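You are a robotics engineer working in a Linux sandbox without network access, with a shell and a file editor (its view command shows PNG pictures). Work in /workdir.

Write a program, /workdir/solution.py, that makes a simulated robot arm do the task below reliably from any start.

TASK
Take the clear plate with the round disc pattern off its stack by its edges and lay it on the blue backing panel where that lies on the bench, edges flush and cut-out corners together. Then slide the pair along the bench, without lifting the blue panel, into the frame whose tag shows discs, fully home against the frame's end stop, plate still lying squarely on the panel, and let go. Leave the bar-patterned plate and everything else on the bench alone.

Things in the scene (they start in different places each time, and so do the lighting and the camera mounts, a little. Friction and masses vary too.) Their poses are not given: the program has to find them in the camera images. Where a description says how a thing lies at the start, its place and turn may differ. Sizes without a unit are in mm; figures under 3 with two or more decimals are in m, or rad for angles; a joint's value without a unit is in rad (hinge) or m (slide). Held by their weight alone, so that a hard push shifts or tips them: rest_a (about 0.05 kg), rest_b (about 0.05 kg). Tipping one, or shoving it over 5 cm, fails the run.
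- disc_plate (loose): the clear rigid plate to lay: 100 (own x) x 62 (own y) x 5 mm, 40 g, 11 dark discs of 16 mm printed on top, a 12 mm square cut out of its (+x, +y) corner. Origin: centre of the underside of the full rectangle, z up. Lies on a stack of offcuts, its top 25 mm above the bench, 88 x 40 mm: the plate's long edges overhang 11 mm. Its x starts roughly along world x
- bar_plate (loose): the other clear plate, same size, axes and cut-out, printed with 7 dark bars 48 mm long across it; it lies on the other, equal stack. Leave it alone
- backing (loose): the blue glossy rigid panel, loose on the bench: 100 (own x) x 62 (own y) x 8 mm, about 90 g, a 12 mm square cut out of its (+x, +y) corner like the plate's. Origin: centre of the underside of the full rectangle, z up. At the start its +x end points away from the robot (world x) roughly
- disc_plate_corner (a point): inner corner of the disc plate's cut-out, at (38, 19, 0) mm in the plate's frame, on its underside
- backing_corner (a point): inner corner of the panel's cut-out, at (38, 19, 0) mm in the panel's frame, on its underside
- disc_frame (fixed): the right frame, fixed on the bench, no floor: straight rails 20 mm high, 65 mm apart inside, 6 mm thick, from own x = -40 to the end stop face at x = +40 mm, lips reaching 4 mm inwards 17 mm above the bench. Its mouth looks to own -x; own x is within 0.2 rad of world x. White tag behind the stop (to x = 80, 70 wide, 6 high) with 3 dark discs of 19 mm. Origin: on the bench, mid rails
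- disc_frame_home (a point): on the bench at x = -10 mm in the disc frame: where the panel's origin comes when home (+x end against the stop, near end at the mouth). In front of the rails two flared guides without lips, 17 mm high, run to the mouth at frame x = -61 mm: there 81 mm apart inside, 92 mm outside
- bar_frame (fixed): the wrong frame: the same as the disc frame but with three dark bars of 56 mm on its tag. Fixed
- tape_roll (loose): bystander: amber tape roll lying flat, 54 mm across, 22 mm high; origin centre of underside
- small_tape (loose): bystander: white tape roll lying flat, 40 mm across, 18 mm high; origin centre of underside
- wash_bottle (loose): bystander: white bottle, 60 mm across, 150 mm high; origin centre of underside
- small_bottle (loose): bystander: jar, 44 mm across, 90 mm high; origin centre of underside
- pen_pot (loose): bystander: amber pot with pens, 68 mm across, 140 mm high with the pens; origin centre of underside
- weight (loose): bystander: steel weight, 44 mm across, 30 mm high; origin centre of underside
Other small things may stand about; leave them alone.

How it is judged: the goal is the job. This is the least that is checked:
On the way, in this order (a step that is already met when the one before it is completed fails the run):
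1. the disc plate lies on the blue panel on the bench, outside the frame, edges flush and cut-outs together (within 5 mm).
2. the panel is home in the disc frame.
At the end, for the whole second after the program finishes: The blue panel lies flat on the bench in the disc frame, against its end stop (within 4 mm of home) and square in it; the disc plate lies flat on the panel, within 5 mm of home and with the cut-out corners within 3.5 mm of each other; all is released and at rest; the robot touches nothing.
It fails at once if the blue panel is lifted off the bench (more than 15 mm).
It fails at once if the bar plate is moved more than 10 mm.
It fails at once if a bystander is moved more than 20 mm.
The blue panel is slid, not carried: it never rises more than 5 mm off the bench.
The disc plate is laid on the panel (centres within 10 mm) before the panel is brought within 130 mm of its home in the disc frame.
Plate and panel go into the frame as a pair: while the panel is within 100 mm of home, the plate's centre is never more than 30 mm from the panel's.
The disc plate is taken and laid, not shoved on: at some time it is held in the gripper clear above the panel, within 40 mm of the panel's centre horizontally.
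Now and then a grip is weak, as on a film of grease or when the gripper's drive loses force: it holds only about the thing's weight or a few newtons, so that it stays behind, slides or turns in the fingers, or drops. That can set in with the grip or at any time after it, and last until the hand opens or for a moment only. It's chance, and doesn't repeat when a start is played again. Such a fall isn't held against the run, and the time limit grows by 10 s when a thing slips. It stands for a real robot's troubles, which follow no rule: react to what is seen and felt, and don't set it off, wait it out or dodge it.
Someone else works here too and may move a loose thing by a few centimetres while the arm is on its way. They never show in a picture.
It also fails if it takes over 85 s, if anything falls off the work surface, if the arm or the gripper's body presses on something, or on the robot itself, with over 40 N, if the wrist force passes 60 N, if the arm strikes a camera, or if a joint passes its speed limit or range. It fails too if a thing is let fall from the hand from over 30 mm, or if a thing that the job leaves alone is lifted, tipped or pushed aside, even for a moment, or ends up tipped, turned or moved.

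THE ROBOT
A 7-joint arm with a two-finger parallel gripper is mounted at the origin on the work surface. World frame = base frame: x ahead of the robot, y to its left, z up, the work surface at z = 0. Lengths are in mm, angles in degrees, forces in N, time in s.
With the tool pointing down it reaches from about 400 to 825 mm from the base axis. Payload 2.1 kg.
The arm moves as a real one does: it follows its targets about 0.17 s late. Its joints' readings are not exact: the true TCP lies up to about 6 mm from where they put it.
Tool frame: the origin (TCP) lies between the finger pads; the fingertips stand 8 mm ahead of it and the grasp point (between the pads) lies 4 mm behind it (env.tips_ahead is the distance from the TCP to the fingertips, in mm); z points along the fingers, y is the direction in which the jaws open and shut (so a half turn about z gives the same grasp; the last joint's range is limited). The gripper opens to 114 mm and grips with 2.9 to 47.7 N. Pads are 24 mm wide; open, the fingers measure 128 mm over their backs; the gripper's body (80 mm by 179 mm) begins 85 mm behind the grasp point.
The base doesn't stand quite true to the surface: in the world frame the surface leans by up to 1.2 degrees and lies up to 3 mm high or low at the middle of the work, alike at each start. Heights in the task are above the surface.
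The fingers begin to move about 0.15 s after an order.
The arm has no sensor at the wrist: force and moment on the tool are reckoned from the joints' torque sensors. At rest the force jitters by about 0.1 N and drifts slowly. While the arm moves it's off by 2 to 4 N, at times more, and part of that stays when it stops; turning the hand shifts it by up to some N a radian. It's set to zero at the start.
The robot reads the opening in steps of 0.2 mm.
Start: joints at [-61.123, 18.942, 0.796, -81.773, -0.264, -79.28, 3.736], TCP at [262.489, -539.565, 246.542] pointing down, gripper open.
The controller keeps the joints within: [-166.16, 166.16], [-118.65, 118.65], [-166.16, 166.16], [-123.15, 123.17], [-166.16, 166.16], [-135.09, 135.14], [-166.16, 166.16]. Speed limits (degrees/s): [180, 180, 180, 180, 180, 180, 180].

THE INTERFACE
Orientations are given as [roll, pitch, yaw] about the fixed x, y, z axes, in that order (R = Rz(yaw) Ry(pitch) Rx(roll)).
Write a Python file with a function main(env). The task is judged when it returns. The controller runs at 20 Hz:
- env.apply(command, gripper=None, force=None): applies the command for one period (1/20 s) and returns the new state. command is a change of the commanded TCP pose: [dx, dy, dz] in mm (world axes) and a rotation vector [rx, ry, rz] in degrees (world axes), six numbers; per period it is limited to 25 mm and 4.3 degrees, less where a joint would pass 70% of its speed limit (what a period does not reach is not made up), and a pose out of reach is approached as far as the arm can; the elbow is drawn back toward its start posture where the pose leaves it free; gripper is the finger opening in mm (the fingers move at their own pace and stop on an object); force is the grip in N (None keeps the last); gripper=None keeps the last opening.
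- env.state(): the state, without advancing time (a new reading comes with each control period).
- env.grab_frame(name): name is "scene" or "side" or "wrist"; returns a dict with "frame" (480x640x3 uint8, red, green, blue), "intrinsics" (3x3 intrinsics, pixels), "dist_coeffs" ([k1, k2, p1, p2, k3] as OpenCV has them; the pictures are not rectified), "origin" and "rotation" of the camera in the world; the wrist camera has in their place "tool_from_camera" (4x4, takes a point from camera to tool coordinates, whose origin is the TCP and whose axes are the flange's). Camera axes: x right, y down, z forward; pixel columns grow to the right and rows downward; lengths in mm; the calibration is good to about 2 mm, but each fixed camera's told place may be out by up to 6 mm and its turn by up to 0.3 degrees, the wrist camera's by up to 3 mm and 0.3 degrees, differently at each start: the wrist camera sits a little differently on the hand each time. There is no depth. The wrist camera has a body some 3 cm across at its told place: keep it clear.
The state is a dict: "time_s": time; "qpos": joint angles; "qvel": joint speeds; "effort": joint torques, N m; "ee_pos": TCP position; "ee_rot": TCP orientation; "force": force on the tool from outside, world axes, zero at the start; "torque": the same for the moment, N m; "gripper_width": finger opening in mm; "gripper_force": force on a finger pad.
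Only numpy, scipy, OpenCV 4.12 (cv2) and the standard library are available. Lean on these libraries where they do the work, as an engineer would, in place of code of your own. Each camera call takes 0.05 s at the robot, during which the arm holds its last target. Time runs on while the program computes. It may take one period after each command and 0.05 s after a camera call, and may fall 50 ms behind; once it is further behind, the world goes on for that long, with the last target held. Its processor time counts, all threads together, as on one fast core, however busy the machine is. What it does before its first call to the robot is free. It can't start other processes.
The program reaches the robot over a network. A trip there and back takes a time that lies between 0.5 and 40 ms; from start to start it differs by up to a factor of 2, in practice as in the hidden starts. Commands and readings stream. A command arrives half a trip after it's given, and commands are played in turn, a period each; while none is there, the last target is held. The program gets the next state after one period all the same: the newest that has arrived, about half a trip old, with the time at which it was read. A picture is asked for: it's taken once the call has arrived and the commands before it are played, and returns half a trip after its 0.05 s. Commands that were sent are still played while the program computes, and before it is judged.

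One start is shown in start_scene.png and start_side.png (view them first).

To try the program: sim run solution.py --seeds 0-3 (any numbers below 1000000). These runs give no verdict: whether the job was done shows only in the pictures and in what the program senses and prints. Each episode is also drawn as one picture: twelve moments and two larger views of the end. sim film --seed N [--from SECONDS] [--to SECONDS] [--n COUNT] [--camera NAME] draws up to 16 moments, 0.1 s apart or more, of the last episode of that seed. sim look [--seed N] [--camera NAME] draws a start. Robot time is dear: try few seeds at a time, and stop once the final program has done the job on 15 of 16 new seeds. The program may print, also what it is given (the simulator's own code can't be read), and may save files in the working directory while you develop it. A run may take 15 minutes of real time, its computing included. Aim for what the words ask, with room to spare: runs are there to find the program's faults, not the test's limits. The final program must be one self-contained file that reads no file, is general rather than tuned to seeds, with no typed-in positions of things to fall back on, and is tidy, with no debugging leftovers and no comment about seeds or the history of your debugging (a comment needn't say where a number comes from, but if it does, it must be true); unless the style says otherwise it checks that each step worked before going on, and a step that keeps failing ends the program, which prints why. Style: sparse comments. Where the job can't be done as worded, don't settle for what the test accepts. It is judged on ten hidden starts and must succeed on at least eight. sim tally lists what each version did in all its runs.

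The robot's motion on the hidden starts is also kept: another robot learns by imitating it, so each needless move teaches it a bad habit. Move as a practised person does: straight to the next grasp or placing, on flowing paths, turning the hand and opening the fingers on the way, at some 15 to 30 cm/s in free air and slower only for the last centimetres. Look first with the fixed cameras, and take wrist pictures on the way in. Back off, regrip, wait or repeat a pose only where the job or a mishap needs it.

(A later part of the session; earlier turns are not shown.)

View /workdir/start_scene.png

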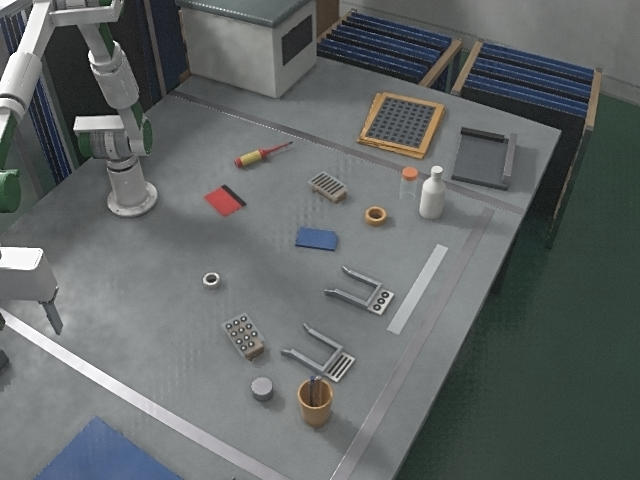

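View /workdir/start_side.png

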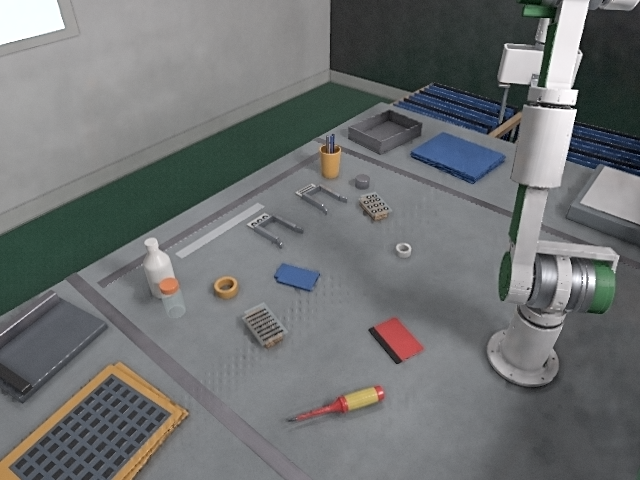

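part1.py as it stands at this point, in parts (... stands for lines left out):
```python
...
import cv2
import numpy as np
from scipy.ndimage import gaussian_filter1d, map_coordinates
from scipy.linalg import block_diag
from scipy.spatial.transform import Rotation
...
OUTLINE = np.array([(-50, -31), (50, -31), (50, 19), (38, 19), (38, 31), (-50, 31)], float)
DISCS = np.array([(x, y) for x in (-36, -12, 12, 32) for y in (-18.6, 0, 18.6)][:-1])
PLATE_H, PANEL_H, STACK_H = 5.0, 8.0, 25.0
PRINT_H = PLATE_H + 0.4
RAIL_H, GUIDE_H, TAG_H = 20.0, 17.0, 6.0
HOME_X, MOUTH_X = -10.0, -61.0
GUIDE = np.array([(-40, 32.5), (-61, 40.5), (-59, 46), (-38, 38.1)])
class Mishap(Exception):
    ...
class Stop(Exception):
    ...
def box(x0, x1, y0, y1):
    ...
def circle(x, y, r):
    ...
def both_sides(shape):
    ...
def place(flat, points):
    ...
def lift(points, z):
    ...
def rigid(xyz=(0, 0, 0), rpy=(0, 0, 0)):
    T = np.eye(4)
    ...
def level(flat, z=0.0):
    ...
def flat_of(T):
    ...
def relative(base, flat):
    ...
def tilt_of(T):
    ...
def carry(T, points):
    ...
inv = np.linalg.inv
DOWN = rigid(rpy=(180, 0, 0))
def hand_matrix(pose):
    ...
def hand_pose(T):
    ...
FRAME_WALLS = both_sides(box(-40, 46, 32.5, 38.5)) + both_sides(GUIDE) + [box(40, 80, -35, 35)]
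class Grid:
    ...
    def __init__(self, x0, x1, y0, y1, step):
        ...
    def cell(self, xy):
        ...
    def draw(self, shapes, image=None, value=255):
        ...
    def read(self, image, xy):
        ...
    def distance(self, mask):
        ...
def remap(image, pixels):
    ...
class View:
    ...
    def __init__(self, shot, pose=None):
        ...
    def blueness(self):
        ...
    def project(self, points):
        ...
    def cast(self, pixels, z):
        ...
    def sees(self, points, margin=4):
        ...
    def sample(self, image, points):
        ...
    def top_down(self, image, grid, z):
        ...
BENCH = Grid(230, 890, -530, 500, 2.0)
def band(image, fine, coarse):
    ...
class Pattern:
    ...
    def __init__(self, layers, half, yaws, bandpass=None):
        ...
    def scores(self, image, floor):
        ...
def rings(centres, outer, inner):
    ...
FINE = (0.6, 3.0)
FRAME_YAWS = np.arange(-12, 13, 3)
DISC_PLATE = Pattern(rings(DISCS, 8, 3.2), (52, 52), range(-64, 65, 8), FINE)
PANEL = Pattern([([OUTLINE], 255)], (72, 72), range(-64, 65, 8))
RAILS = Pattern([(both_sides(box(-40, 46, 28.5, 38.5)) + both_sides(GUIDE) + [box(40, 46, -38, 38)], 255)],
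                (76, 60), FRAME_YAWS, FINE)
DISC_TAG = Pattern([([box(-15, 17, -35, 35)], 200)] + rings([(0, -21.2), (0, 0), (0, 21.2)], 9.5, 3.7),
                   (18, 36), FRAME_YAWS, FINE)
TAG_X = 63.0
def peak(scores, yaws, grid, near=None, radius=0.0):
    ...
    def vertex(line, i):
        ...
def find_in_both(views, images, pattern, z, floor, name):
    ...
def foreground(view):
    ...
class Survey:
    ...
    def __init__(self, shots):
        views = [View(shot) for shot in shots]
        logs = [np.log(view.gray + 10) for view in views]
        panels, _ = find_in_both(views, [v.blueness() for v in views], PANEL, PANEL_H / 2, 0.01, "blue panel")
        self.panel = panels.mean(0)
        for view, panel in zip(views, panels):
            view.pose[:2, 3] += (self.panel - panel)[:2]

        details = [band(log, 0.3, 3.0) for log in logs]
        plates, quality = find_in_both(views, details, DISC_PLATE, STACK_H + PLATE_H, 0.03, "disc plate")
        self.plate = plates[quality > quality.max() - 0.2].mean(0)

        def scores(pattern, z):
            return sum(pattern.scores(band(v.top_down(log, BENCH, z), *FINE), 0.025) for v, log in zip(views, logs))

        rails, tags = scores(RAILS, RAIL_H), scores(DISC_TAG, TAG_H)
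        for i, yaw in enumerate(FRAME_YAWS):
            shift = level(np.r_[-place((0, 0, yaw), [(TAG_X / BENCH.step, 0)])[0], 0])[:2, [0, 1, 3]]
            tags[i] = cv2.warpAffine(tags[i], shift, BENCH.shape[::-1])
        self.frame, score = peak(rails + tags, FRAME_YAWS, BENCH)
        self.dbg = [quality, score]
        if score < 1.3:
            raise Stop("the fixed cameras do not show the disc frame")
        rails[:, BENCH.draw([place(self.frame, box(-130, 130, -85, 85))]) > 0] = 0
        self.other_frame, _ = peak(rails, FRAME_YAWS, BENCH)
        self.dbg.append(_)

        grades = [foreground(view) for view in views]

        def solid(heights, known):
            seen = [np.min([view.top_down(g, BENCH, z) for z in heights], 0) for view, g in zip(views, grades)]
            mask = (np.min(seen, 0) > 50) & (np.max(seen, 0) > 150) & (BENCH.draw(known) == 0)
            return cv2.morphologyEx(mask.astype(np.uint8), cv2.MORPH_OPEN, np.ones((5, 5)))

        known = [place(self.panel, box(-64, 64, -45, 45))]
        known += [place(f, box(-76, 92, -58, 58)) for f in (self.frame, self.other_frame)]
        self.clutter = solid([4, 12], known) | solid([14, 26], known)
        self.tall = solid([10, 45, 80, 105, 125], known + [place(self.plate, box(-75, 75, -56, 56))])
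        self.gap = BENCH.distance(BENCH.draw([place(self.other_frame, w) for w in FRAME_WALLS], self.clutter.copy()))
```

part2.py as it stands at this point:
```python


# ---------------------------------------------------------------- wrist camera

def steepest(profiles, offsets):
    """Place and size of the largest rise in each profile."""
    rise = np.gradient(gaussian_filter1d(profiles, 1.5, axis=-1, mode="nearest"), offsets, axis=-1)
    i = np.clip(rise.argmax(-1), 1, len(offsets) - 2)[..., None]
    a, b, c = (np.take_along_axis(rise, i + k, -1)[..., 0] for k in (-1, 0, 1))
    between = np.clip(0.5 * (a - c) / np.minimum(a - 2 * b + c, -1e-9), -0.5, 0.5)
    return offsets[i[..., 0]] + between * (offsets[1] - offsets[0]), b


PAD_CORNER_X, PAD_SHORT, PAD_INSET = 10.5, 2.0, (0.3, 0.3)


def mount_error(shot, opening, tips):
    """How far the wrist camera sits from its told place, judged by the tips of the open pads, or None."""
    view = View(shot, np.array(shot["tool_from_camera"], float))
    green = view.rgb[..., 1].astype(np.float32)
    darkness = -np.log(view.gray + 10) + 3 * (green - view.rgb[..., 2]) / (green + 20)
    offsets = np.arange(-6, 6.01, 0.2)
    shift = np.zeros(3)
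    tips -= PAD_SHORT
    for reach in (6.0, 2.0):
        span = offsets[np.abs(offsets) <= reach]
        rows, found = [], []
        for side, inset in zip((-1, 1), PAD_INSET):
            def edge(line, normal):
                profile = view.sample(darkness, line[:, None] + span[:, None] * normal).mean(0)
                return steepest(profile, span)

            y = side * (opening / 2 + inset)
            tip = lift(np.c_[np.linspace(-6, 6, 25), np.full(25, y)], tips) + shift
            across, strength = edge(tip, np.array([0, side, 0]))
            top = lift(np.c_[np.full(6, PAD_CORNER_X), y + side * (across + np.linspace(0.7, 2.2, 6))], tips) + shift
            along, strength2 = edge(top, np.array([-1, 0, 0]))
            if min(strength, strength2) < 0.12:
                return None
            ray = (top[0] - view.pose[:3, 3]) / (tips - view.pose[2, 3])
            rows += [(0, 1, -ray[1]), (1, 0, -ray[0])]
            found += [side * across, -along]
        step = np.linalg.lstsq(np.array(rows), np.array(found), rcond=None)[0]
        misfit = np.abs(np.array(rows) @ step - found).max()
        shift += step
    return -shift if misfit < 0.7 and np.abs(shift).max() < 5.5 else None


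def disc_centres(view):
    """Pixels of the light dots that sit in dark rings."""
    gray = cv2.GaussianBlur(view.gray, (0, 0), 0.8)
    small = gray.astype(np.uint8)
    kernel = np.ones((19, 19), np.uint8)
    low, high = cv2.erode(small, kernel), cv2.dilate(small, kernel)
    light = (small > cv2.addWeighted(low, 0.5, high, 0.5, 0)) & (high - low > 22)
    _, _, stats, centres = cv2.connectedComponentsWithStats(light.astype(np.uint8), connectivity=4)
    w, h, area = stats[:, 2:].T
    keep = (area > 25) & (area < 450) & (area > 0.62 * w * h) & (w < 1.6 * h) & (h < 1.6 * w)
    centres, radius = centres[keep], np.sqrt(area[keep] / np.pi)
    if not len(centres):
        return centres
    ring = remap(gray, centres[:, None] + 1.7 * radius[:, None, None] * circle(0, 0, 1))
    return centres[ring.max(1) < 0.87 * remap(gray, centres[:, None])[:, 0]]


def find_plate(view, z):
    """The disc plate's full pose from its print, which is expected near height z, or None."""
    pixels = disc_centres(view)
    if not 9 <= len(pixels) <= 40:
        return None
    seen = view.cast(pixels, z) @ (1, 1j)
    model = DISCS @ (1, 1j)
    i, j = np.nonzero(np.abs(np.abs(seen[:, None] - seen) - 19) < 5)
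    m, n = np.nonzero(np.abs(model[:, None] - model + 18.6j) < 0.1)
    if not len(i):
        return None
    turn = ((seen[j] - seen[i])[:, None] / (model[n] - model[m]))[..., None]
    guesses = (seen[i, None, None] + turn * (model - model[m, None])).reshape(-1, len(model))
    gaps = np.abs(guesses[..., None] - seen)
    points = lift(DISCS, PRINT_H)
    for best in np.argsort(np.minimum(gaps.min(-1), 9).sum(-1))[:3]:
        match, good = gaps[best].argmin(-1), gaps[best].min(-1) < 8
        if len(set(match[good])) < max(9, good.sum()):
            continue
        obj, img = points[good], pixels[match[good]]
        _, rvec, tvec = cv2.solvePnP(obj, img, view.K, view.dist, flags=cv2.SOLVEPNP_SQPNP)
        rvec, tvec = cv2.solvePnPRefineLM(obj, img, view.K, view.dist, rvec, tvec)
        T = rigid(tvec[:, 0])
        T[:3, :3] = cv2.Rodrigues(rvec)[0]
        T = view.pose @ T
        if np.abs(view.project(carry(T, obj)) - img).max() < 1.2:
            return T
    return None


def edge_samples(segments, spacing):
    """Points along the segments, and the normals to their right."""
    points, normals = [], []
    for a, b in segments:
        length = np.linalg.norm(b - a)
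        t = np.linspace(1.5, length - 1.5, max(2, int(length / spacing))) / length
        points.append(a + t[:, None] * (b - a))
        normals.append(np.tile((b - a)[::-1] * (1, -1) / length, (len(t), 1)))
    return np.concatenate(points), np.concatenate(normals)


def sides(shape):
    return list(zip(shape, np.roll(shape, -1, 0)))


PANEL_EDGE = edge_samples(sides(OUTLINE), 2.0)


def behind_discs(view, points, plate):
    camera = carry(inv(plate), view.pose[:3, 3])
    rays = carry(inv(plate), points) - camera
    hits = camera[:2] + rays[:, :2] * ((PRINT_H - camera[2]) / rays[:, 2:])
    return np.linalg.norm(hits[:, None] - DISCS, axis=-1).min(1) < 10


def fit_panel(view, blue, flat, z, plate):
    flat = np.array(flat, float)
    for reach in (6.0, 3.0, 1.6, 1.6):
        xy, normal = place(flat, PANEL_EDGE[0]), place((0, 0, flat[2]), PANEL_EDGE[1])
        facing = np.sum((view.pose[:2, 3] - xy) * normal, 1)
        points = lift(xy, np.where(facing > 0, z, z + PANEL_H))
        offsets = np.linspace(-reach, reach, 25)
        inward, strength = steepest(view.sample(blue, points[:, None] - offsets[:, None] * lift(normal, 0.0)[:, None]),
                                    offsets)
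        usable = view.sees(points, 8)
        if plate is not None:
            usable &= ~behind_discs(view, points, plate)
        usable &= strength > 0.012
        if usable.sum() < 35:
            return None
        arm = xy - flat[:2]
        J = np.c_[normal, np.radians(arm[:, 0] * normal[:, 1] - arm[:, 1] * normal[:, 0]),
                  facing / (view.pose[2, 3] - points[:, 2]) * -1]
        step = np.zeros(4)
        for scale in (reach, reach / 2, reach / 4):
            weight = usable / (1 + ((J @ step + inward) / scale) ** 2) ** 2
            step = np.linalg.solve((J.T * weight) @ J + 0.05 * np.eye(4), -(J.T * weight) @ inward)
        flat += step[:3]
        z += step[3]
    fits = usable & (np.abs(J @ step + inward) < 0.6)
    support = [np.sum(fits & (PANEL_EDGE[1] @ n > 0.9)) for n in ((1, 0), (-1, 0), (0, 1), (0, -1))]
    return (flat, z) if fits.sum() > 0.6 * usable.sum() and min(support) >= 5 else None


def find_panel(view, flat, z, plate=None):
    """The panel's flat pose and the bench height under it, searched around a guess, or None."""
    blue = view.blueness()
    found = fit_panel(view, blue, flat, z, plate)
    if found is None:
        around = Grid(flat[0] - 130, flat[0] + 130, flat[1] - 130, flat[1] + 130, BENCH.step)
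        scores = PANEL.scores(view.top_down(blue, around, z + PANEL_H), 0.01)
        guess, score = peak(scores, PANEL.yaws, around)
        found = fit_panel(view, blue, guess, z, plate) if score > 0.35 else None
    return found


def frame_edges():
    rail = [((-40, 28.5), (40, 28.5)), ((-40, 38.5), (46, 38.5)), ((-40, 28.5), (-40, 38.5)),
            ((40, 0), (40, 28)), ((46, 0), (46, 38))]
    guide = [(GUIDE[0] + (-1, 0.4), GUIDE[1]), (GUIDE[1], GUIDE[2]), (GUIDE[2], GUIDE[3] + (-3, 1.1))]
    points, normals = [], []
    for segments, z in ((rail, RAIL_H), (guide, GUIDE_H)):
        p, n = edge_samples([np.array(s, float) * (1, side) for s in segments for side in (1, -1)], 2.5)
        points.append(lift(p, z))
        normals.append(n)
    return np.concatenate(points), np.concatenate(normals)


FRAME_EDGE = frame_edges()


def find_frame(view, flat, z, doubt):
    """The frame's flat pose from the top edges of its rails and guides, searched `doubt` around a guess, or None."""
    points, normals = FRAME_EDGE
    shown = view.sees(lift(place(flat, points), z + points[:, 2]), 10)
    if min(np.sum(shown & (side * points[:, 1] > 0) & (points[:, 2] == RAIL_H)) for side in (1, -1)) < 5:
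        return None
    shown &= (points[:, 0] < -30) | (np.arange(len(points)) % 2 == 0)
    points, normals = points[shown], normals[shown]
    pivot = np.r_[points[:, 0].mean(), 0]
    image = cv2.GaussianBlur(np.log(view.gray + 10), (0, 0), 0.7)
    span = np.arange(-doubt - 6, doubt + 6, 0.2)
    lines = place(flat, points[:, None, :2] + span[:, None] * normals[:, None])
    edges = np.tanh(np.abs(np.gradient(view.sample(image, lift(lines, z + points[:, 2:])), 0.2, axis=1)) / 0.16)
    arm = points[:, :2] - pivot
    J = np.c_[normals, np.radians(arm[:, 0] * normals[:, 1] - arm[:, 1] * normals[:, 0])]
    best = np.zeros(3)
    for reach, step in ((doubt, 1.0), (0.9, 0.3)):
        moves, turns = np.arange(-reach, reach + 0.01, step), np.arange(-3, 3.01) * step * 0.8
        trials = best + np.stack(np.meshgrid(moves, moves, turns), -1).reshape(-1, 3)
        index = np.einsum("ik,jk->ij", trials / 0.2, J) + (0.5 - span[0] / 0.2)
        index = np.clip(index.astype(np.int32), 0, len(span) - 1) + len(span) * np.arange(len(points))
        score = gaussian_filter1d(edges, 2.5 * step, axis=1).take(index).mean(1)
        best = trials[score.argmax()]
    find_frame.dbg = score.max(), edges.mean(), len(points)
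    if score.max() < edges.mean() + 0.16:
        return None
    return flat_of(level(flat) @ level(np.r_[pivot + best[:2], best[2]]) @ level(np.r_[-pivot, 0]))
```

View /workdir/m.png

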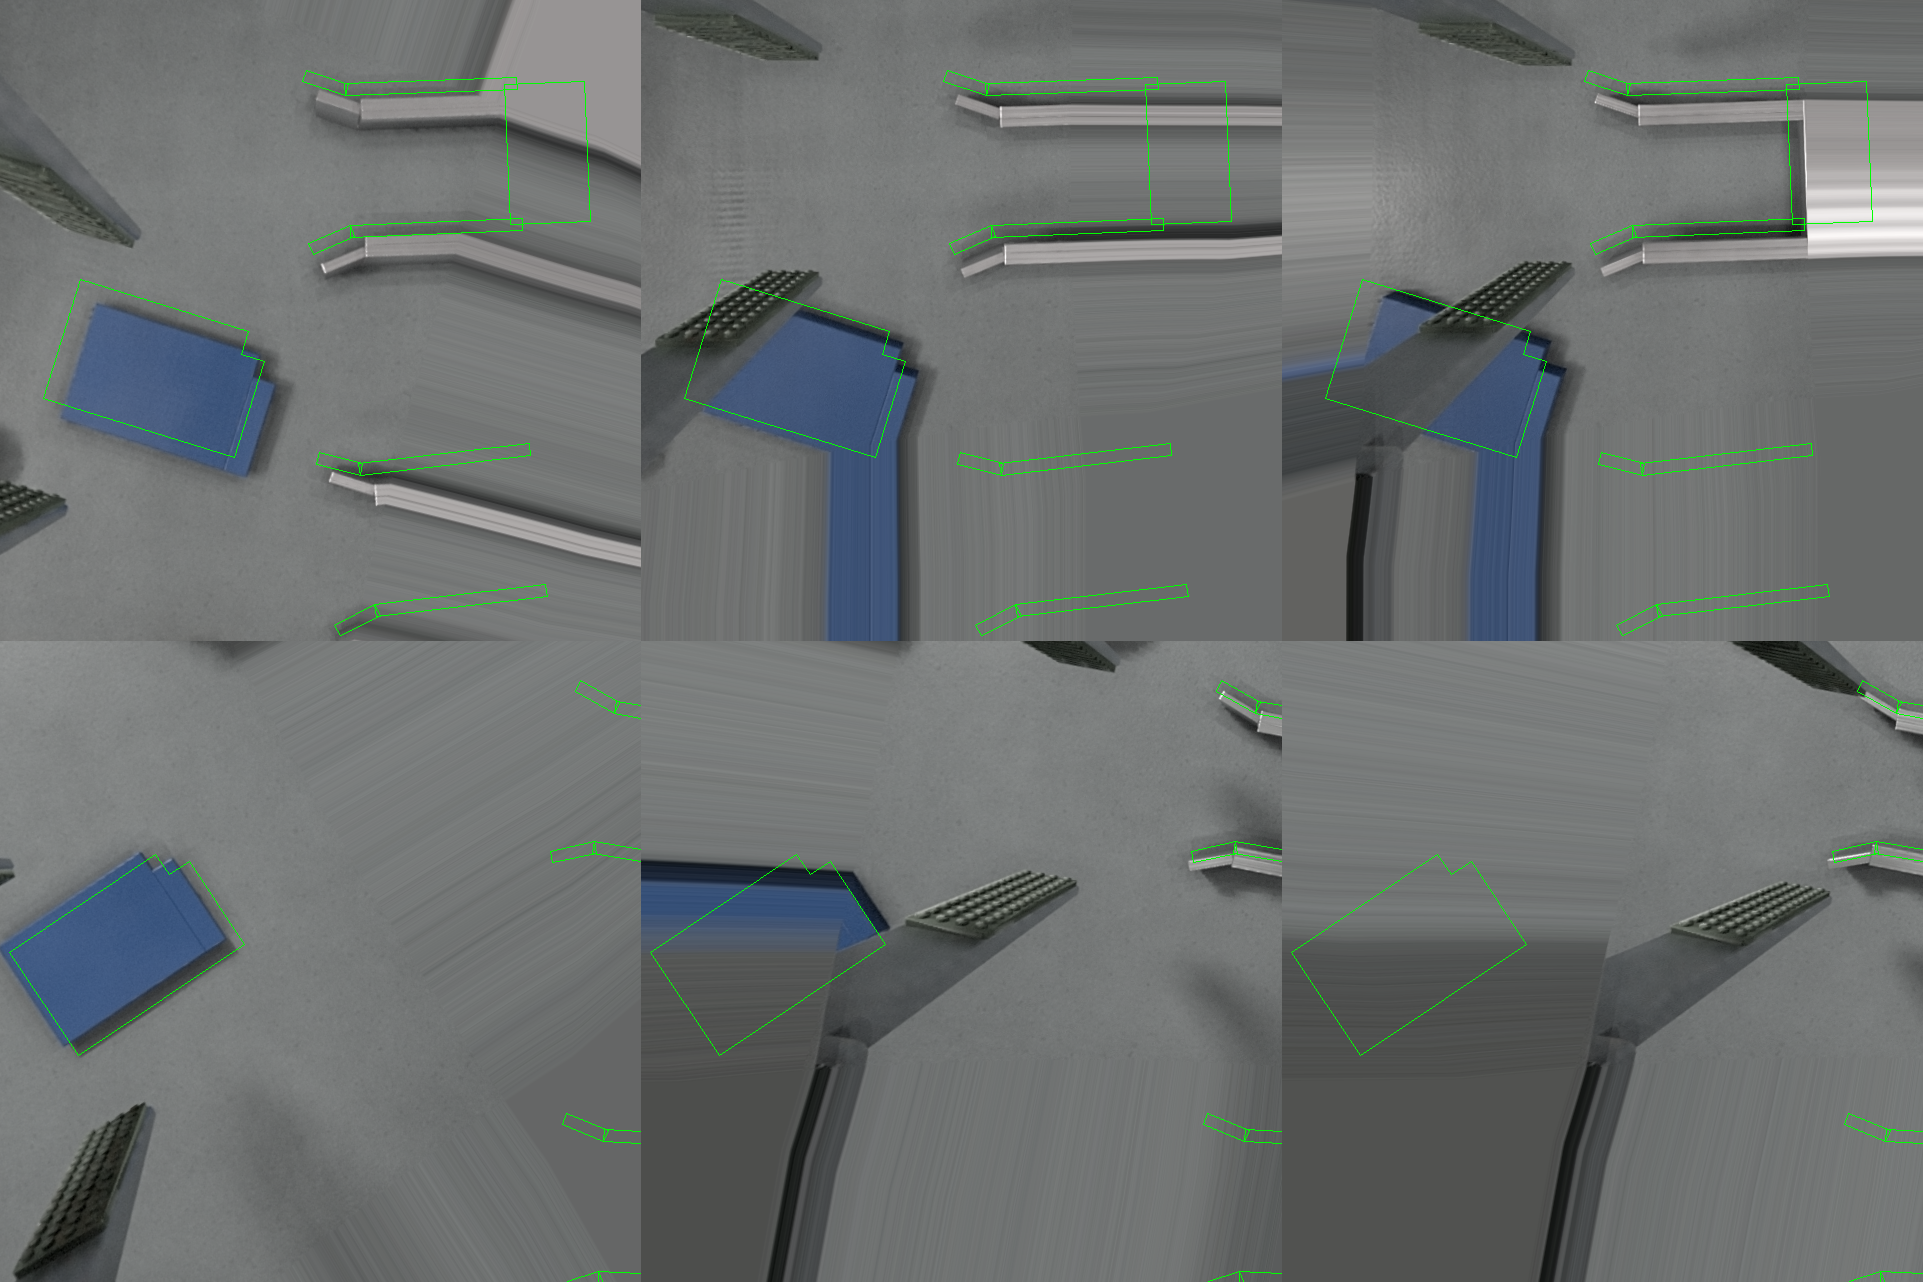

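```bash
cd /workdir; python3 - <<'E'
s=open('part1.py').read()
a=s.index("        panels, _ = find_in_both"); b=s.index("        def scores(pattern, z)")
s=s[:a]+'''        panels, panel_q = find_in_both(views, [v.blueness() for v in views], PANEL, PANEL_H / 2, 0.01, "blue panel")
        plates, plate_q = find_in_both(views, [band(log, 0.3, 3.0) for log in logs], DISC_PLATE,
                                       STACK_H + PLATE_H, 0.03, "disc plate")

        # Meet halfway between the cameras, trusting a thing less where glare spoils its match.
        trust = np.clip([(panel_q.min() - 0.8) / 0.15, (plate_q.min() - 0.35) / 0.2], [0.1, 0], 1) ** 2
        apart = np.average([panels[0] - panels[1], plates[0] - plates[1]], 0, trust) * (1, 1, 0)
        shifts = np.array([-apart / 2, apart / 2])
        for view, shift in zip(views, shifts):
            view.pose[:3, 3] += shift
        self.panel = np.average(panels + shifts, 0, np.exp(panel_q / 0.04))
        self.plate = np.average(plates + shifts, 0, np.exp(plate_q / 0.08))

'''+s[b:]
s=s.replace("        self.dbg = [quality, score]\n","").replace("        self.dbg.append(_)\n","")
open('part1.py','w').write(s)
s=open('part2.py').read()
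s=s.replace("edges.mean() + 0.16:","edges.mean() + 0.33:")
s=s.replace("def fit_panel(view, blue, flat, z, plate):","def fit_panel(view, blue, flat, z, plate, frame):")
s=s.replace("        usable &= strength > 0.012\n","""        x, y = place(relative(frame, (0, 0, 0)), xy).T
        usable &= (strength > 0.012) & ~((np.abs(x) < 43) & (np.abs(np.abs(y) - 32) < 7))
""")
s=s.replace("def find_panel(view, flat, z, plate=None):","def find_panel(view, flat, z, plate, frame):").replace("flat, z, plate)\n","flat, z, plate, frame)\n").replace("guess, z, plate)","guess, z, plate, frame)")
open('part2.py','w').write(s)
E
cat > part4.py <<'E'


# ---------------------------------------------------------------- the arm

PERIOD = 0.05
WRIST, SHOULDER, FOLDED = 300.0, 230.0, 434.0  # TCP to wrist, shoulder height, least shoulder-to-wrist span
UP = np.array([0, 0, 1.0, 0, 0, 0])


def wrist_span(poses):
    poses = np.atleast_2d(poses)
    axis = Rotation.from_euler("xyz", poses[:, 3:], degrees=True).apply((0, 0, 1))
    return np.linalg.norm(poses[:, :3] + WRIST * axis - (0, 0, SHOULDER), axis=1)


def glide(u, ramp=0.5):
    """Progress of a move that speeds up and slows down smoothly, each over the share `ramp` of its time."""
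    def covered(s):
        w = np.minimum(s, ramp)
        return (w - ramp / np.pi * np.sin(np.pi * w / ramp)) / 2 + s - w
    return np.where(u < 0.5, covered(u), 1 - ramp - covered(1 - u)) / (1 - ramp)


class Stroke:
    """One smooth piece of motion; strokes that overlap in time add up to a flowing path."""

    def __init__(self, start, duration, shape):
        self.start, self.duration, self.shape = start, duration, shape

    @property
    def end(self):
        return self.start + self.duration

    def at(self, t):
        return self.shape(min(max((t - self.start) / self.duration, 0.0), 1.0))


class Arm:
    def __init__(self, env):
        self.env = env
        self.state = env.state()
        self.sent = self.pose
        self.base = self.sent.copy()
        self.strokes = []
        self.clock = 0.0
        self.ticked = self.state["time_s"]
        self.order = {}

    @property
    def pose(self):
        return hand_pose(rigid(self.state["ee_pos"], self.state["ee_rot"]))

    @property
    def force(self):
        return np.array(self.state["force"], float)

    @property
    def width(self):
        return self.state["gripper_width"]

    @property
    def goal(self):
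        return self.base + sum(s.shape(1.0) for s in self.strokes)

    @property
    def remaining(self):
        return max([s.end - self.clock for s in self.strokes], default=0.0)

    def fingers(self, opening, force=None):
        self.order = {"gripper": opening, "force": force}

    def add(self, duration, shape, delay=0.0):
        self.strokes.append(Stroke(self.clock + max(delay, 0.0), duration, shape))
        return self.strokes[-1]

    def move(self, change, duration, delay=0.0, ramp=0.5):
        change = np.array(change, float)
        return self.add(duration, lambda u: change * glide(u, ramp), delay)

    def travel(self, goal, speed, delay=0.0):
        """A straight move, bowed outwards where it would pass too near the base."""
        start = self.goal
        change = goal - start
        cruise = max(np.linalg.norm(change[:3]) / speed, np.abs(change[3:]).max() / 55)
        ramp = np.clip(np.sqrt(0.55 * cruise), 0.15, 0.55)
        duration = max(cruise, ramp) + ramp
        middle = (start + goal)[:2]
        outward = np.r_[middle / np.linalg.norm(middle), 0, 0, 0, 0]
        s = np.linspace(0, 1, 15)[:, None]
        least = min(FOLDED + 6, wrist_span([start, goal]).min() - 2)
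        bow = next((b for b in range(0, 200, 5)
                    if wrist_span(start + s * change + 4 * s * (1 - s) * b * outward).min() > least), 200)

        def shape(u):
            s = glide(u, ramp / duration)
            return s * change + 4 * s * (1 - s) * bow * outward
        return self.add(duration, shape, delay)

    def drop(self, stroke):
        self.base = self.base + stroke.at(self.clock)
        self.strokes = [s for s in self.strokes if s is not stroke]

    def halt(self, where=None):
        self.base = self.sent.copy() if where is None else where
        self.strokes = []

    def tick(self):
        """Send one period's command. Time lost to pictures is made up, so the motion keeps its pace."""
        now = self.env.state()["time_s"]
        self.clock += min(max(now - self.ticked, PERIOD), 0.12) if self.clock_runs else PERIOD
        self.ticked = now
        for stroke in [s for s in self.strokes if s.end <= self.clock]:
            self.drop(stroke)
        self.clock_runs = any(s.start < self.clock for s in self.strokes)
        change = self.base + sum(s.at(self.clock) for s in self.strokes) - self.sent
        target = self.sent + change / max(1, np.linalg.norm(change[:3]) / 24, np.linalg.norm(change[3:]) / 4)
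        turn = Rotation.from_euler("xyz", target[3:], degrees=True) * \
            Rotation.from_euler("xyz", self.sent[3:], degrees=True).inv()
        self.state = self.env.apply(np.r_[(target - self.sent)[:3], turn.as_rotvec(degrees=True)], **self.order)
        self.sent, self.order = target, {}

    clock_runs = False

    def until(self, done, timeout):
        end = self.clock + timeout
        while not done() and self.clock < end:
            self.tick()
        return done()

    def finish(self, settle=0.0):
        self.until(lambda: False, self.remaining + settle)

    def shoot(self):
        """A wrist picture and the hand's pose at the moment it was taken."""
        self.state = self.env.state()
        before, t0 = self.pose, self.state["time_s"]
        shot = self.env.grab_frame("wrist")
        self.state = self.env.state()
        share = np.clip(1 - 0.052 / max(self.state["time_s"] - t0, 1e-3), 0, 1)
        return shot, hand_matrix(before + share * (self.pose - before))


# ---------------------------------------------------------------- the job

WIDTH = 62.0
OPEN, AJAR, PUSHING = 76.0, 70.0, 40.0
HOLD_N, PINCH_N, PRESS_N = 20.0, 12.0, 2.5
PAD = 12.0
CARRY_H = 50.0
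TIPS_OVER_BENCH = 2.5
CORNER = np.array([(38.0, 19.0)])
BODY = np.concatenate([edge_samples(sides(box(-40, 40, -90, 90)), 12.0)[0], box(-40, 40, -90, 90)])


class Job:
    def __init__(self, env):
        self.tips = env.tips_ahead
        opening = env.apply(np.zeros(6))["gripper_width"]
        shots = [env.grab_frame(name) for name in ("scene", "side", "wrist")]
        self.survey = Survey(shots[:2])
        error = mount_error(shots[2], opening, self.tips)
        self.mount = None if error is None else rigid(error)
        self.arm = Arm(env)
        self.offsets = {}  # from the fixed cameras' coordinates to the arm's, by the thing that showed it
        self.bench = 0.0
        self.plate = level(self.survey.plate, STACK_H)
        self.panel = self.survey.panel
        self.frame_seen = None
        self.in_hand = None
        self.looked = -1.0

    # ---- knowledge

    @property
    def offset(self):
        found = [o for o in self.offsets.values() if np.linalg.norm(o) < 20]
        if len(found) == 2 and np.linalg.norm(found[0] - found[1]) > 8:
            found = [min(found, key=np.linalg.norm)]  # the other thing has been moved
        return np.mean(found, 0) if found else np.zeros(3)

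    @property
    def frame(self):
        return self.survey.frame + self.offset if self.frame_seen is None else self.frame_seen

    def look(self, plate_z):
        """Take a wrist picture and find the plate in it."""
        shot, self.hand = self.arm.shoot()
        self.looked = self.arm.clock
        if self.mount is None and self.arm.width > OPEN - 1:
            error = mount_error(shot, self.arm.width, self.tips)
            self.mount = None if error is None else rigid(error)
        mount = np.eye(4) if self.mount is None else self.mount
        self.view = View(shot, self.hand @ mount @ np.array(shot["tool_from_camera"], float))
        self.plate_seen = find_plate(self.view, plate_z + PLATE_H)
        if self.plate_seen is None:
            return False
        flat = tilt_of(self.plate_seen) < 2.5
        self.plate = level(flat_of(self.plate_seen), self.plate_seen[2, 3]) if flat else self.plate_seen
        return True

    def see_panel(self):
        found = find_panel(self.view, self.panel, self.bench, self.plate_seen, self.frame)
        if found is not None:
            self.panel, self.bench = found
        return found is not None

    def see_frame(self):
        found = find_frame(self.view, self.frame, self.bench, 11 if self.frame_seen is None else 3)
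        if found is not None:
            self.frame_seen = found
        return found is not None

    def due(self, interval):
        return self.arm.clock - self.looked >= interval

    def misfit(self):
        """How far the plate is from lying flush on the panel."""
        ends = np.vstack([CORNER, -CORNER])
        apart = carry(self.plate, lift(ends, 0.0)) - lift(place(self.panel, ends), self.bench + PANEL_H)
        return max(np.linalg.norm(apart[:, :2], axis=1).max(), np.abs(apart[:, 2]).max())

    def in_mouth(self):
        x, y, yaw = relative(self.frame, self.panel)
        return -97 < x < 0 and abs(y) < 8 and abs(yaw) < 10

    def at_edges(self, thing, height, pitch, along=0.0):
        """The hand pose astride a thing, with the fingertips' lowest corner `height` above its underside."""
        p = np.radians(pitch)
        return hand_pose(thing @ rigid((along, 0, height + self.tips * np.cos(p) + PAD * abs(np.sin(p))),
                                       (0, pitch, 0)) @ DOWN)

    def lean_for(self, things):
        """The least forward lean of the hand that lets the arm reach in to all of these."""
        for pitch in range(0, 21, 2):
            if wrist_span([self.at_edges(T, 1.0, pitch) for T in things]).min() > FOLDED:
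                return pitch
        raise Stop("the work lies too near the robot's base")

    # ---- motions

    def come_down(self, aim, sight, hover, speed, check=lambda: None):
        """Fly to aim() and sink onto it in one move, steering by the pictures that sight() takes on the way in."""
        arm = self.arm
        top = aim() + hover * UP
        rise = top[2] - arm.goal[2]
        if rise > 8:
            arm.move(rise * UP, 0.3 + rise / 130)
        flight = arm.travel(top, speed, 0.22 + rise / 400 if rise > 8 else 0.0)
        sink_time = 0.4 + hover / 100
        sink = arm.move(-hover * UP, sink_time, flight.end - arm.clock - 0.42 * sink_time)
        seen, misses, calm = False, 0, arm.force
        while arm.remaining > 0:
            if not seen:
                sink.start = max(sink.start, arm.clock + 0.13)
            arm.tick()
            check()
            if arm.clock < sink.start:
                calm += 0.4 * (arm.force - calm)
            elif arm.force[2] - calm[2] > 8:
                arm.halt(arm.pose + UP)
                raise Mishap("the hand met something on its way down")
            if np.linalg.norm((arm.pose - top)[:2]) > 120 or not self.due(0.3 if seen else 0.2) or arm.remaining < 0.1:
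                continue
            if not sight():
                misses += not seen and arm.clock > flight.end
                if misses > 2:
                    raise Mishap("the wrist camera does not show what the hand is going to")
                continue
            seen = True
            change = aim() - arm.goal
            size = np.linalg.norm(change[:2]) + np.abs(change[3:]).max()
            if size > 6 and arm.clock > sink.start:
                arm.drop(sink)
                sink = arm.move(-hover * UP, sink_time, 0.0)
                change = aim() - arm.goal
                sink.start += 0.3
            fix = arm.move(change, np.clip(arm.remaining, 0.15, 0.3 + size / 110))
            if size > 6:
                sink.start = max(sink.start, fix.end - 0.42 * sink_time)

    def feel(self, direction, speed, limit, newtons):
        """Creep on from the present move until something resists; stop there."""
        arm = self.arm
        arm.move(limit * np.r_[direction, 0, 0, 0], limit / speed, ramp=0.05)
        calm = arm.force @ direction
        touched = arm.until(lambda: calm - arm.force @ direction > newtons, arm.remaining + 0.2)
        ahead = (arm.sent - arm.pose)[:3] @ direction
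        arm.halt(arm.sent - ahead * np.r_[direction, 0, 0, 0])
        return touched

    def grip(self, newtons, what):
        arm = self.arm
        arm.fingers(WIDTH - 14, newtons)
        arm.tick()
        arm.until(lambda: arm.width < WIDTH - 4 or (arm.width < WIDTH + 1.5 and
                                                    arm.state["gripper_force"] > 0.6 * newtons), 0.9)
        if abs(arm.width - WIDTH) > 3:
            raise Mishap(f"the fingers did not close on {what}")

    def let_go(self, opening):
        self.arm.fingers(opening)
        self.arm.tick()

    def check_held(self):
        if self.arm.width < WIDTH - 4:
            raise Mishap("the fingers lost their hold")

    # ---- steps

    def choose_grasp(self):
        """Lean and place along the plate that are within reach and keep the gripper's body off tall things."""
        nearer = self.panel * np.r_[[1 - 25 / np.linalg.norm(self.panel[:2])] * 2, 1]
        least = self.lean_for([self.plate, level(nearer, PANEL_H)])
        tall = BENCH.distance(self.survey.tall)
        best = None
        for pitch in [least] + [p for p in (-16, -8, 8, 16) if p > least or least == 0]:
            for along in (0, -10, 10, -20):
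                hand = hand_matrix(self.at_edges(self.plate, 0.5, pitch, along))
                room = BENCH.read(tall, carry(hand, lift(BODY, -89.0))[:, :2] - self.offset[:2]).min()
                span = wrist_span([self.at_edges(T, 0.5, pitch, along) for T in (self.plate, level(nearer, PANEL_H))])
                merit = min(room, 25) - 0.2 * (abs(pitch - least) + abs(along)) - 2 * max(FOLDED - span.min(), 0)
                if best is None or merit > best[0]:
                    best = merit, pitch, along
        return best[1:]

    def take(self):
        arm = self.arm
        pitch, along = self.choose_grasp()

        def aim():
            return self.at_edges(self.plate, 0.5, max(pitch, self.lean_for([self.plate]) or pitch), along)

        arm.fingers(OPEN)
        self.come_down(aim, lambda: self.look(self.plate[2, 3]), 50, 290)
        if "plate" not in self.offsets:
            self.offsets["plate"] = (flat_of(self.plate) - self.survey.plate) * (1, 1, 0)
            self.panel = self.survey.panel + self.offset
            self.bench = self.plate[2, 3] - STACK_H
        self.grip(HOLD_N, "the plate")
        self.in_hand = inv(hand_matrix(aim())) @ self.plate

    def lay(self):
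        arm = self.arm
        gripped = self.in_hand.copy()

        def aim():
            pose = hand_pose(level(self.panel, self.bench + PANEL_H + 2.0) @ inv(self.in_hand))
            return pose * (1, 1, 1, 0, 1, 1)

        def sight():
            if self.look((hand_matrix(arm.pose) @ self.in_hand)[2, 3]):
                self.in_hand = inv(self.hand) @ self.plate_seen
                slip = inv(gripped) @ self.in_hand
                if np.linalg.norm(slip[:3, 3]) > 25 or tilt_of(slip) > 30:
                    raise Mishap("the plate slipped in the fingers")
                if tilt_of(slip) < 2:
                    self.in_hand = gripped @ level(flat_of(slip), slip[2, 3])
            return self.see_panel()

        near = np.linalg.norm(self.plate[:2, 3] - self.panel[:2]) < 25 and tilt_of(self.plate) < 5
        self.come_down(aim, sight, 10 if near else CARRY_H - PANEL_H, 250, self.check_held)
        self.offsets.setdefault("panel", (self.panel - self.survey.panel) * (1, 1, 0))
        if not self.feel(-UP[:3], 9, 7, 2.5):
            self.check_held()
            raise Mishap("the plate did not come to rest on the panel")

    def inspect(self):
        """Find plate and panel from where the hand is."""
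        if not (self.look(self.bench + PANEL_H) and self.see_panel()):
            return False
        self.see_frame()
        return True

    def pinch(self):
        """Take plate and panel together by their sides, low down; returns the way into the frame."""
        arm = self.arm
        shift = self.frame - self.survey.frame
        path, room = plan_slide(relative(self.frame, self.panel), self.frame - shift * (1, 1, 0), self.survey.gap)
        pitch = self.lean_for([level(self.frame, self.bench) @ level(p) for p in path[::4]])

        def aim():
            return self.at_edges(level(self.panel, self.bench), TIPS_OVER_BENCH - 0.08 * pitch, pitch)

        x, y, yaw = relative(self.panel, flat_of(level(arm.sent[[0, 1, 5]])))
        if abs(x) < 45 and abs(y) < 3.5 and abs(yaw) < 5 and arm.sent[2] < aim()[2] + 20:
            arm.until(lambda: arm.width > WIDTH + 3, 0.6)
            arm.travel(aim(), 70)
            arm.finish()
        else:
            arm.fingers(OPEN)
            self.come_down(aim, self.inspect, 40, 200)
        self.grip(PINCH_N, "the pair")
        return path, room, pitch

    def slide(self):
        arm = self.arm
        path, room, pitch = self.pinch()
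        held = relative(arm.sent[[0, 1, 5]], self.panel) * (1, 0, 0)

        def hand_at(pair):
            return flat_of(level(self.frame) @ level(pair) @ inv(level(held)))

        def spread(flat):
            return np.array([flat[0], flat[1], 0, 0, 0, flat[2]])

        poses = np.array([hand_at(p) for p in path])
        poses += (arm.sent[[0, 1, 5]] - poses[0]) * np.linspace(1, 0, len(poses))[:, None]
        times, poses = pace(poses, np.clip(30 + 6 * room, 45, 170))
        arm.add(times[-1], lambda u: spread([np.interp(u * times[-1], times, c) for c in (poses - poses[0]).T]))

        across = place((0, 0, self.frame[2]), [(0, 1)])[0]
        rest = arm.force
        calm, yielded, lowest = rest[:2].copy(), 0.0, arm.base[2] - 6
        first = None
        while arm.remaining > 0:
            arm.tick()
            self.check_held()
            pair = relative(self.frame, arm.pose[[0, 1, 5]])
            arm.base[2] += np.clip(0.02 * (arm.force[2] - rest[2] - PRESS_N), -0.1, 0.3)
            drag = arm.force[:2] - calm
            if np.linalg.norm(drag) > 14:
                arm.halt(arm.pose)
                raise Mishap("the pair met something on the bench")
            if pair[0] < -104 or abs(pair[1]) > 15:
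                calm += 0.1 * drag
            else:
                give = 0.04 * (drag @ across - np.clip(drag @ across, -3, 3))
                arm.base[:2] += give * across
                yielded += give
            if not self.due(0.4 if self.frame_seen is not None or pair[0] < -150 else 0.25) or arm.remaining < 0.1:
                continue
            if self.look(self.bench + PANEL_H):
                self.bench = self.plate[2, 3] - PANEL_H
                now = flat_of(inv(level(flat_of(self.hand))) @ self.plate)
                first = now if first is None else first
                self.panel = flat_of(self.plate)
                if abs(now[0] - held[0]) > 6 or abs(now[2]) > 4:
                    raise Mishap("the pair slipped in the fingers")
                if self.see_frame():
                    end = flat_of(level(self.frame) @ level(path[-1] + (0, yielded, 0)) @ inv(level(now)))
                    arm.move(spread(end - arm.goal[[0, 1, 5]]), np.clip(arm.remaining, 0.15, 0.35))
        self.panel = flat_of(level(self.frame) @ level(path[-1]))

    def push(self):
        """Push on the near end of the pair with both fingers until it meets the end stop."""
        arm = self.arm
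        rear = min(relative(self.frame, p)[0] for p in (self.panel, flat_of(self.plate))) - 50

        def behind(x, y=0.0):
            spot = level(self.frame, self.bench) @ rigid((x - PAD, y, 0))
            pitch = self.lean_for([spot])
            return self.at_edges(spot, TIPS_OVER_BENCH, pitch) + 0

        y = relative(self.frame, self.panel)[1]
        start = behind(rear - 5 - 0.0, y)
        x, off, yaw = relative(self.frame, arm.sent[[0, 1, 5]])
        if arm.sent[2] < start[2] + 6 and abs(off - y) < 3.5 and abs(yaw) < 4:
            arm.until(lambda: arm.width > WIDTH + 3 or x < rear - PAD, 0.6)
            arm.travel(start, 170)
            arm.until(lambda: relative(self.frame, arm.pose[[0, 1, 5]])[0] < rear - PAD + 9, arm.remaining + 0.4)
            arm.fingers(PUSHING)
            arm.tick()
            arm.until(lambda: arm.width < WIDTH - 2, 0.8)
        else:
            arm.fingers(PUSHING)
            self.come_down(lambda: start, lambda: True, 30, 200)
        arm.finish()

        forward = level(self.frame)[:3, 0]
        arm.travel(behind(HOME_X - 50 - 2.5), 95)
        calm = arm.force
        while arm.remaining > 0.06:
            arm.tick()
            felt = arm.force - calm
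            arm.base[2] += 0.05 * max(felt[2] - 4, 0)
            if felt @ forward < -12:
                break
        self.feel(forward, 12, 9, 5)
        arm.move(np.r_[-8 * forward, 0, 0, 0], 0.35)
        arm.move(55 * UP, 0.7, 0.12)
        arm.finish()

    def search(self):
        """After a mishap: let go, and find plate and panel again."""
        arm = self.arm
        lost_at = arm.pose
        arm.halt()
        holding = abs(arm.width - WIDTH) < 4
        self.let_go(AJAR if holding else OPEN)
        arm.finish(0.3)
        if self.inspect():
            return
        plate_found = self.plate_seen is not None
        for place_xy in (lost_at[:2], self.plate[:2, 3]):
            if plate_found:
                return
            rise = arm.move((self.bench + 150 - arm.goal[2]) * UP, 0.9)
            arm.travel(np.r_[place_xy, arm.goal[2], 0, 0, arm.goal[5]], 200, rise.duration / 2)
            arm.finish(0.2)
            plate_found = self.look(self.bench + PANEL_H)
            self.see_panel()
        if not plate_found:
            raise Stop("the disc plate is nowhere to be seen")

    def home(self):
        panel, plate = (relative(self.frame, p) - (HOME_X, 0, 0) for p in (self.panel, flat_of(self.plate)))
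        return np.linalg.norm(panel[:2]) < 2.8 and np.linalg.norm(plate[:2]) < 3.5 and self.misfit() < 3

    def step(self):
        """Do the next thing that the state of the work calls for."""
        if self.in_mouth():
            if self.misfit() > 28:
                raise Stop("the panel is in the frame without the plate on it")
            self.push()
        elif self.misfit() < 4:
            self.slide()
            self.let_go(AJAR)
        else:
            self.take()
            self.lay()
            self.let_go(AJAR)
        if not self.inspect():
            raise Mishap("plate and panel were not both to be seen")

    def run(self):
        mishaps = 0
        for _ in range(14):
            try:
                self.step()
            except Mishap as mishap:
                mishaps += 1
                print(f"{self.arm.state['time_s']:.1f} s: {mishap}")
                if mishaps > 6:
                    raise Stop(f"it keeps going wrong: {mishap}")
                self.search()
            if self.home():
                return
        raise Stop("the pair does not come to lie flush and home")


def main(env):
    try:
        Job(env).run()
        print("done: the pair is home in the disc frame")
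    except Stop as stop:
        print(f"stopped: {stop}")
E
cat >> part3.py <<'E'


def pace(poses, limits):
    """Times for a path of flat poses: within the speed limits, gentle in the bends, from rest to rest."""
    count, accel = 200, 330.0
    fine, length = resample(np.array(poses), count)
    fine[1:-1] = gaussian_filter1d(fine, 2, axis=0, mode="nearest")[1:-1]
    step = length / (count - 1)
    heading = np.gradient(fine * (1, 1, TURN_ARM), step, axis=0)
    bend = gaussian_filter1d(np.linalg.norm(np.gradient(heading, step, axis=0), axis=1)[5:-5], 4)
    steps = np.linalg.norm(np.diff(poses, axis=0) * (1, 1, TURN_ARM), axis=1)
    speed = np.interp(np.arange(count) * step, np.r_[0, np.cumsum(steps)], limits)
    speed = np.minimum(speed, np.sqrt(250 / (np.pad(bend, 5, "edge") + 1e-6)))
    speed = np.minimum(speed, 45 * TURN_ARM / (np.abs(heading[:, 2]) + 1e-6))
    speed[[0, -1]] = 0
    apart = step * np.abs(np.arange(count)[:, None] - np.arange(count))
    speed = np.sqrt((speed ** 2 + 2 * accel * apart).min(1))
    return np.r_[0, np.cumsum(2 * step / (speed[1:] + speed[:-1]))], fine
E
cat > devtail.py <<'E'


import pickle as _pk, time as _tm
_main = main
class _Env:
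    def __init__(s, env): s.e=env; s.tips_ahead=env.tips_ahead; s.log=[]; s.pics=[]; s.ev=[]; s.job=None; s.phase=''
    def state(s): return s.e.state()
    def apply(s,c,**k):
        st=s.e.apply(c,**k); s.log.append((s.phase,np.array(c),k,st,s.job.arm.sent.copy() if s.job is not None and hasattr(s.job,'arm') else None)); return st
    def grab_frame(s,n):
        a=s.e.state(); f=s.e.grab_frame(n); s.pics.append([n,f,a,s.e.state(),s.phase,None]); return f
def main(env):
    E=_Env(env); np.set_printoptions(precision=1,suppress=True,linewidth=200)
    def wrap(name,after=None):
        f=getattr(Job,name)
        def g(self,*a,**k):
            E.job=self; old=E.phase
            if after is None: E.phase=name; E.ev.append(f"{env.state()['time_s']:.2f} == {name}")
            try: r=f(self,*a,**k)
            finally: E.phase=old
            if after: E.ev.append(f"{env.state()['time_s']:.2f}   {name} {r} {after(self) if r else ''}")
            return r
        setattr(Job,name,g)
    for n in ('__init__','take','lay','pinch','slide','push','search','grip','feel'): wrap(n)
    def lk(j):
        E.pics[-1][5]=j.view.pose.copy(); return f"{hand_pose(j.plate_seen@DOWN)} hand {hand_pose(j.hand)}"
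    wrap('look',lk); wrap('see_panel',lambda j:f"{j.panel} z {j.bench:.1f} misfit {j.misfit():.1f} inframe {relative(j.frame,j.panel)}"); wrap('see_frame',lambda j:f"{j.frame} prior {j.survey.frame+j.offset}")
    if 'DEVHOOK' in globals(): DEVHOOK(E,env)
    try: _main(E)
    finally:
        j=E.job; t=env.state()['time_s']
        try: print(f"END t={t:.1f} panel {relative(j.frame,j.panel)} plate {relative(j.frame,flat_of(j.plate))} offs {list(j.offsets.values())} mount {None if j.mount is None else j.mount[:3,3]}")
        except Exception as e: print(e)
        for n in ('scene','side'): E.grab_frame(n)
        f=f'data/r_{_tm.time_ns()}.pkl'; print('FILE',f); _pk.dump((E.log,E.pics,E.ev),open(f,'wb'))
E
cat > go.sh <<'E'
#!/bin/bash
# usage: go.sh seeds [hook]
[ -f part1.py ] && cat part1.py part2.py part3.py part4.py > solution.py
cat solution.py devtail.py $2 > dev.py
sim run dev.py --seeds $1 > log.txt 2>&1
python3 - <<'P'
import re,os
t=open('log.txt').read()
for blk in re.split(r'(?m)^(?=seed \d+:)',t):
    m=re.match(r'seed (\d+):.*?FILE (\S+)',blk,re.S)
    if m: os.rename(m[2],f'data/run{m[1]}.pkl')
print(re.sub(r'(?m)^.*(FILE|printed:|drawn).*\n','',t).replace('(forces smoothed over 0.04 s; joint_speed as a share of its limit)',''))
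P
E
cat > ev.py <<'E'
import pickle,sys,numpy as np
np.set_printoptions(precision=1,suppress=True,linewidth=200)
log,pics,ev=pickle.load(open(f'data/run{sys.argv[1]}.pkl','rb'))
if len(sys.argv)==2: print('\n'.join(ev))
else:
    for ph,c,k,s,sent in log:
        if float(sys.argv[2])<=s['time_s']<=float(sys.argv[3]): print(f"{s['time_s']:.2f} {ph:6}",c[[0,1,2,5]],'sent',sent[:3] if sent is not None else '','pos',s['ee_pos'],'F',s['force'],f"w {s['gripper_width']:.1f} g {s['gripper_force']:.1f}",k or '')
E
chmod +x go.sh; ./go.sh 0; python3 ev.py 0
```

```text
seed 0: ran (17.97 s, 0.57 s of it while the program computed)
  peaks : {'wrist_N': 7.51, 'joint_speed': 0.35}
    11.4 s: plate and panel were not both to be seen
    16.1 s: plate and panel were not both to be seen
    stopped: the panel is in the frame without the plate on it
    END t=16.5 panel [-80.5   1.5   0.5] plate [-9.  -1.1  0.1] offs [array([  7.1, -12.1,   0. ]), array([  4.6, -10.9,  -0. ])] mount [ 0.9 -0.5  0.2]
1 run

0.00 == __init__
0.81 == take
3.77   look False 
3.99   look True [552.7 196.7  22.7   0.    0.2 -47. ] hand [523.8 160.6  95.7  -0.4  -0.1 -48.5]
4.31   look True [552.6 196.5  22.6   0.3   0.4 -47.2] hand [542.1 203.5  85.4   0.    0.  -47.1]
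4.62   look True [552.  196.5  22.8   0.2   0.3 -47.2] hand [553.  192.9  65.5   0.1  -0.2 -47.7]
4.92 == grip
5.28 == lay
6.79   look True [498.9  24.7  52.1   0.4   0.2 -27.4] hand [498.1  24.9  62.1   0.1  -0.2 -27.5]
6.79   see_panel True [462.3 -75.8 -17.8] z -5.4 misfit 113.5 inframe [-142.2 -100.3  -19.7]
7.11   look True [475.8 -43.5  51.5   0.5   0.1 -20.2] hand [475.  -43.4  61.3   0.   -0.3 -20.3]
7.11   see_panel True [463.4 -74.8 -17.7] z -3.6 misfit 47.0 inframe [-141.   -99.4  -19.6]
7.42   look True [464.6 -72.8  42.8   0.6   0.  -17.9] hand [463.8 -72.8  52.6   0.   -0.4 -18. ]
7.42   see_panel True [463.3 -74.7 -17.6] z -2.7 misfit 37.5 inframe [-141.   -99.2  -19.5]
7.77 == feel
8.48   look True [461.2 -76.2   5.5   0.4   0.4 -17.8] hand [460.5 -76.2  15.3  -0.1  -0.1 -17.8]
8.48   see_panel True [463.7 -75.  -17.6] z -2.9 misfit 2.7 inframe [-139.5 -100.2  -19.5]
8.48   see_frame False 
8.48 == slide
8.48 == pinch
9.13 == grip
9.55   look True [461.2 -76.1   5.5   0.3   0.4 -17.6] hand [461.6 -76.4   9.9  -0.1  -0.1 -17.7]
9.55   see_frame False 
9.82   look True [462.  -73.1   5.5   0.3   0.4 -16.8] hand [462.5 -73.4   9.9  -0.1  -0.1 -16.9]
9.82   see_frame False 
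10.08   look True [464.6 -53.1   5.6   0.1   0.4 -10.7] hand [465.  -53.4  10.   -0.4  -0.2 -10.8]
10.08   see_frame False 
10.35   look True [468.6 -12.3   5.6   0.3   0.3  -1.6] hand [469.  -12.5   9.8  -0.2  -0.1  -1.7]
10.35   see_frame True [600.4  29.5   2.4] prior [599.7  29.8   1.9]
10.76   look True [484.6  21.5   5.6   0.4   0.3   4.6] hand [485.2  21.3   9.9  -0.1   0.1   4.5]
10.76   see_frame True [599.7  29.2   2.4] prior [599.7  29.8   1.9]
11.18   look True [507.4  26.6   5.8   0.4   0.3   2.9] hand [508.   26.4  10.1   0.    0.1   2.8]
11.18   see_frame True [600.   29.4   2.1] prior [599.7  29.8   1.9]
11.39   look True [515.   27.6   5.9   0.5   0.4   2.4] hand [515.5  27.3  10.2   0.1   0.1   2.3]
11.39   see_panel False 
11.39 == search
11.81   look True [517.2  28.5   5.8   0.3   0.3   2.4] hand [519.3  27.7   9.4   0.1  -0.1   2. ]
11.81   see_panel True [518.9  28.5   2.4] z -2.6 misfit 1.8 inframe [-81.1   2.    0.3]
11.81   see_frame True [599.4  29.6   1.8] prior [599.7  29.8   1.9]
11.81 == push
14.26 == feel
16.12   look True [590.5  28.2   6.1   1.2  -0.1   1.9] hand [520.9  25.4  60.2  -0.   -0.4   1.6]
16.12   see_panel False 
16.12 == search
16.54   look True [590.4  28.2   6.3   0.9  -0.1   1.9] hand [519.2  25.6  64.7  -0.1  -0.1   1.7]
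16.54   see_panel False
```

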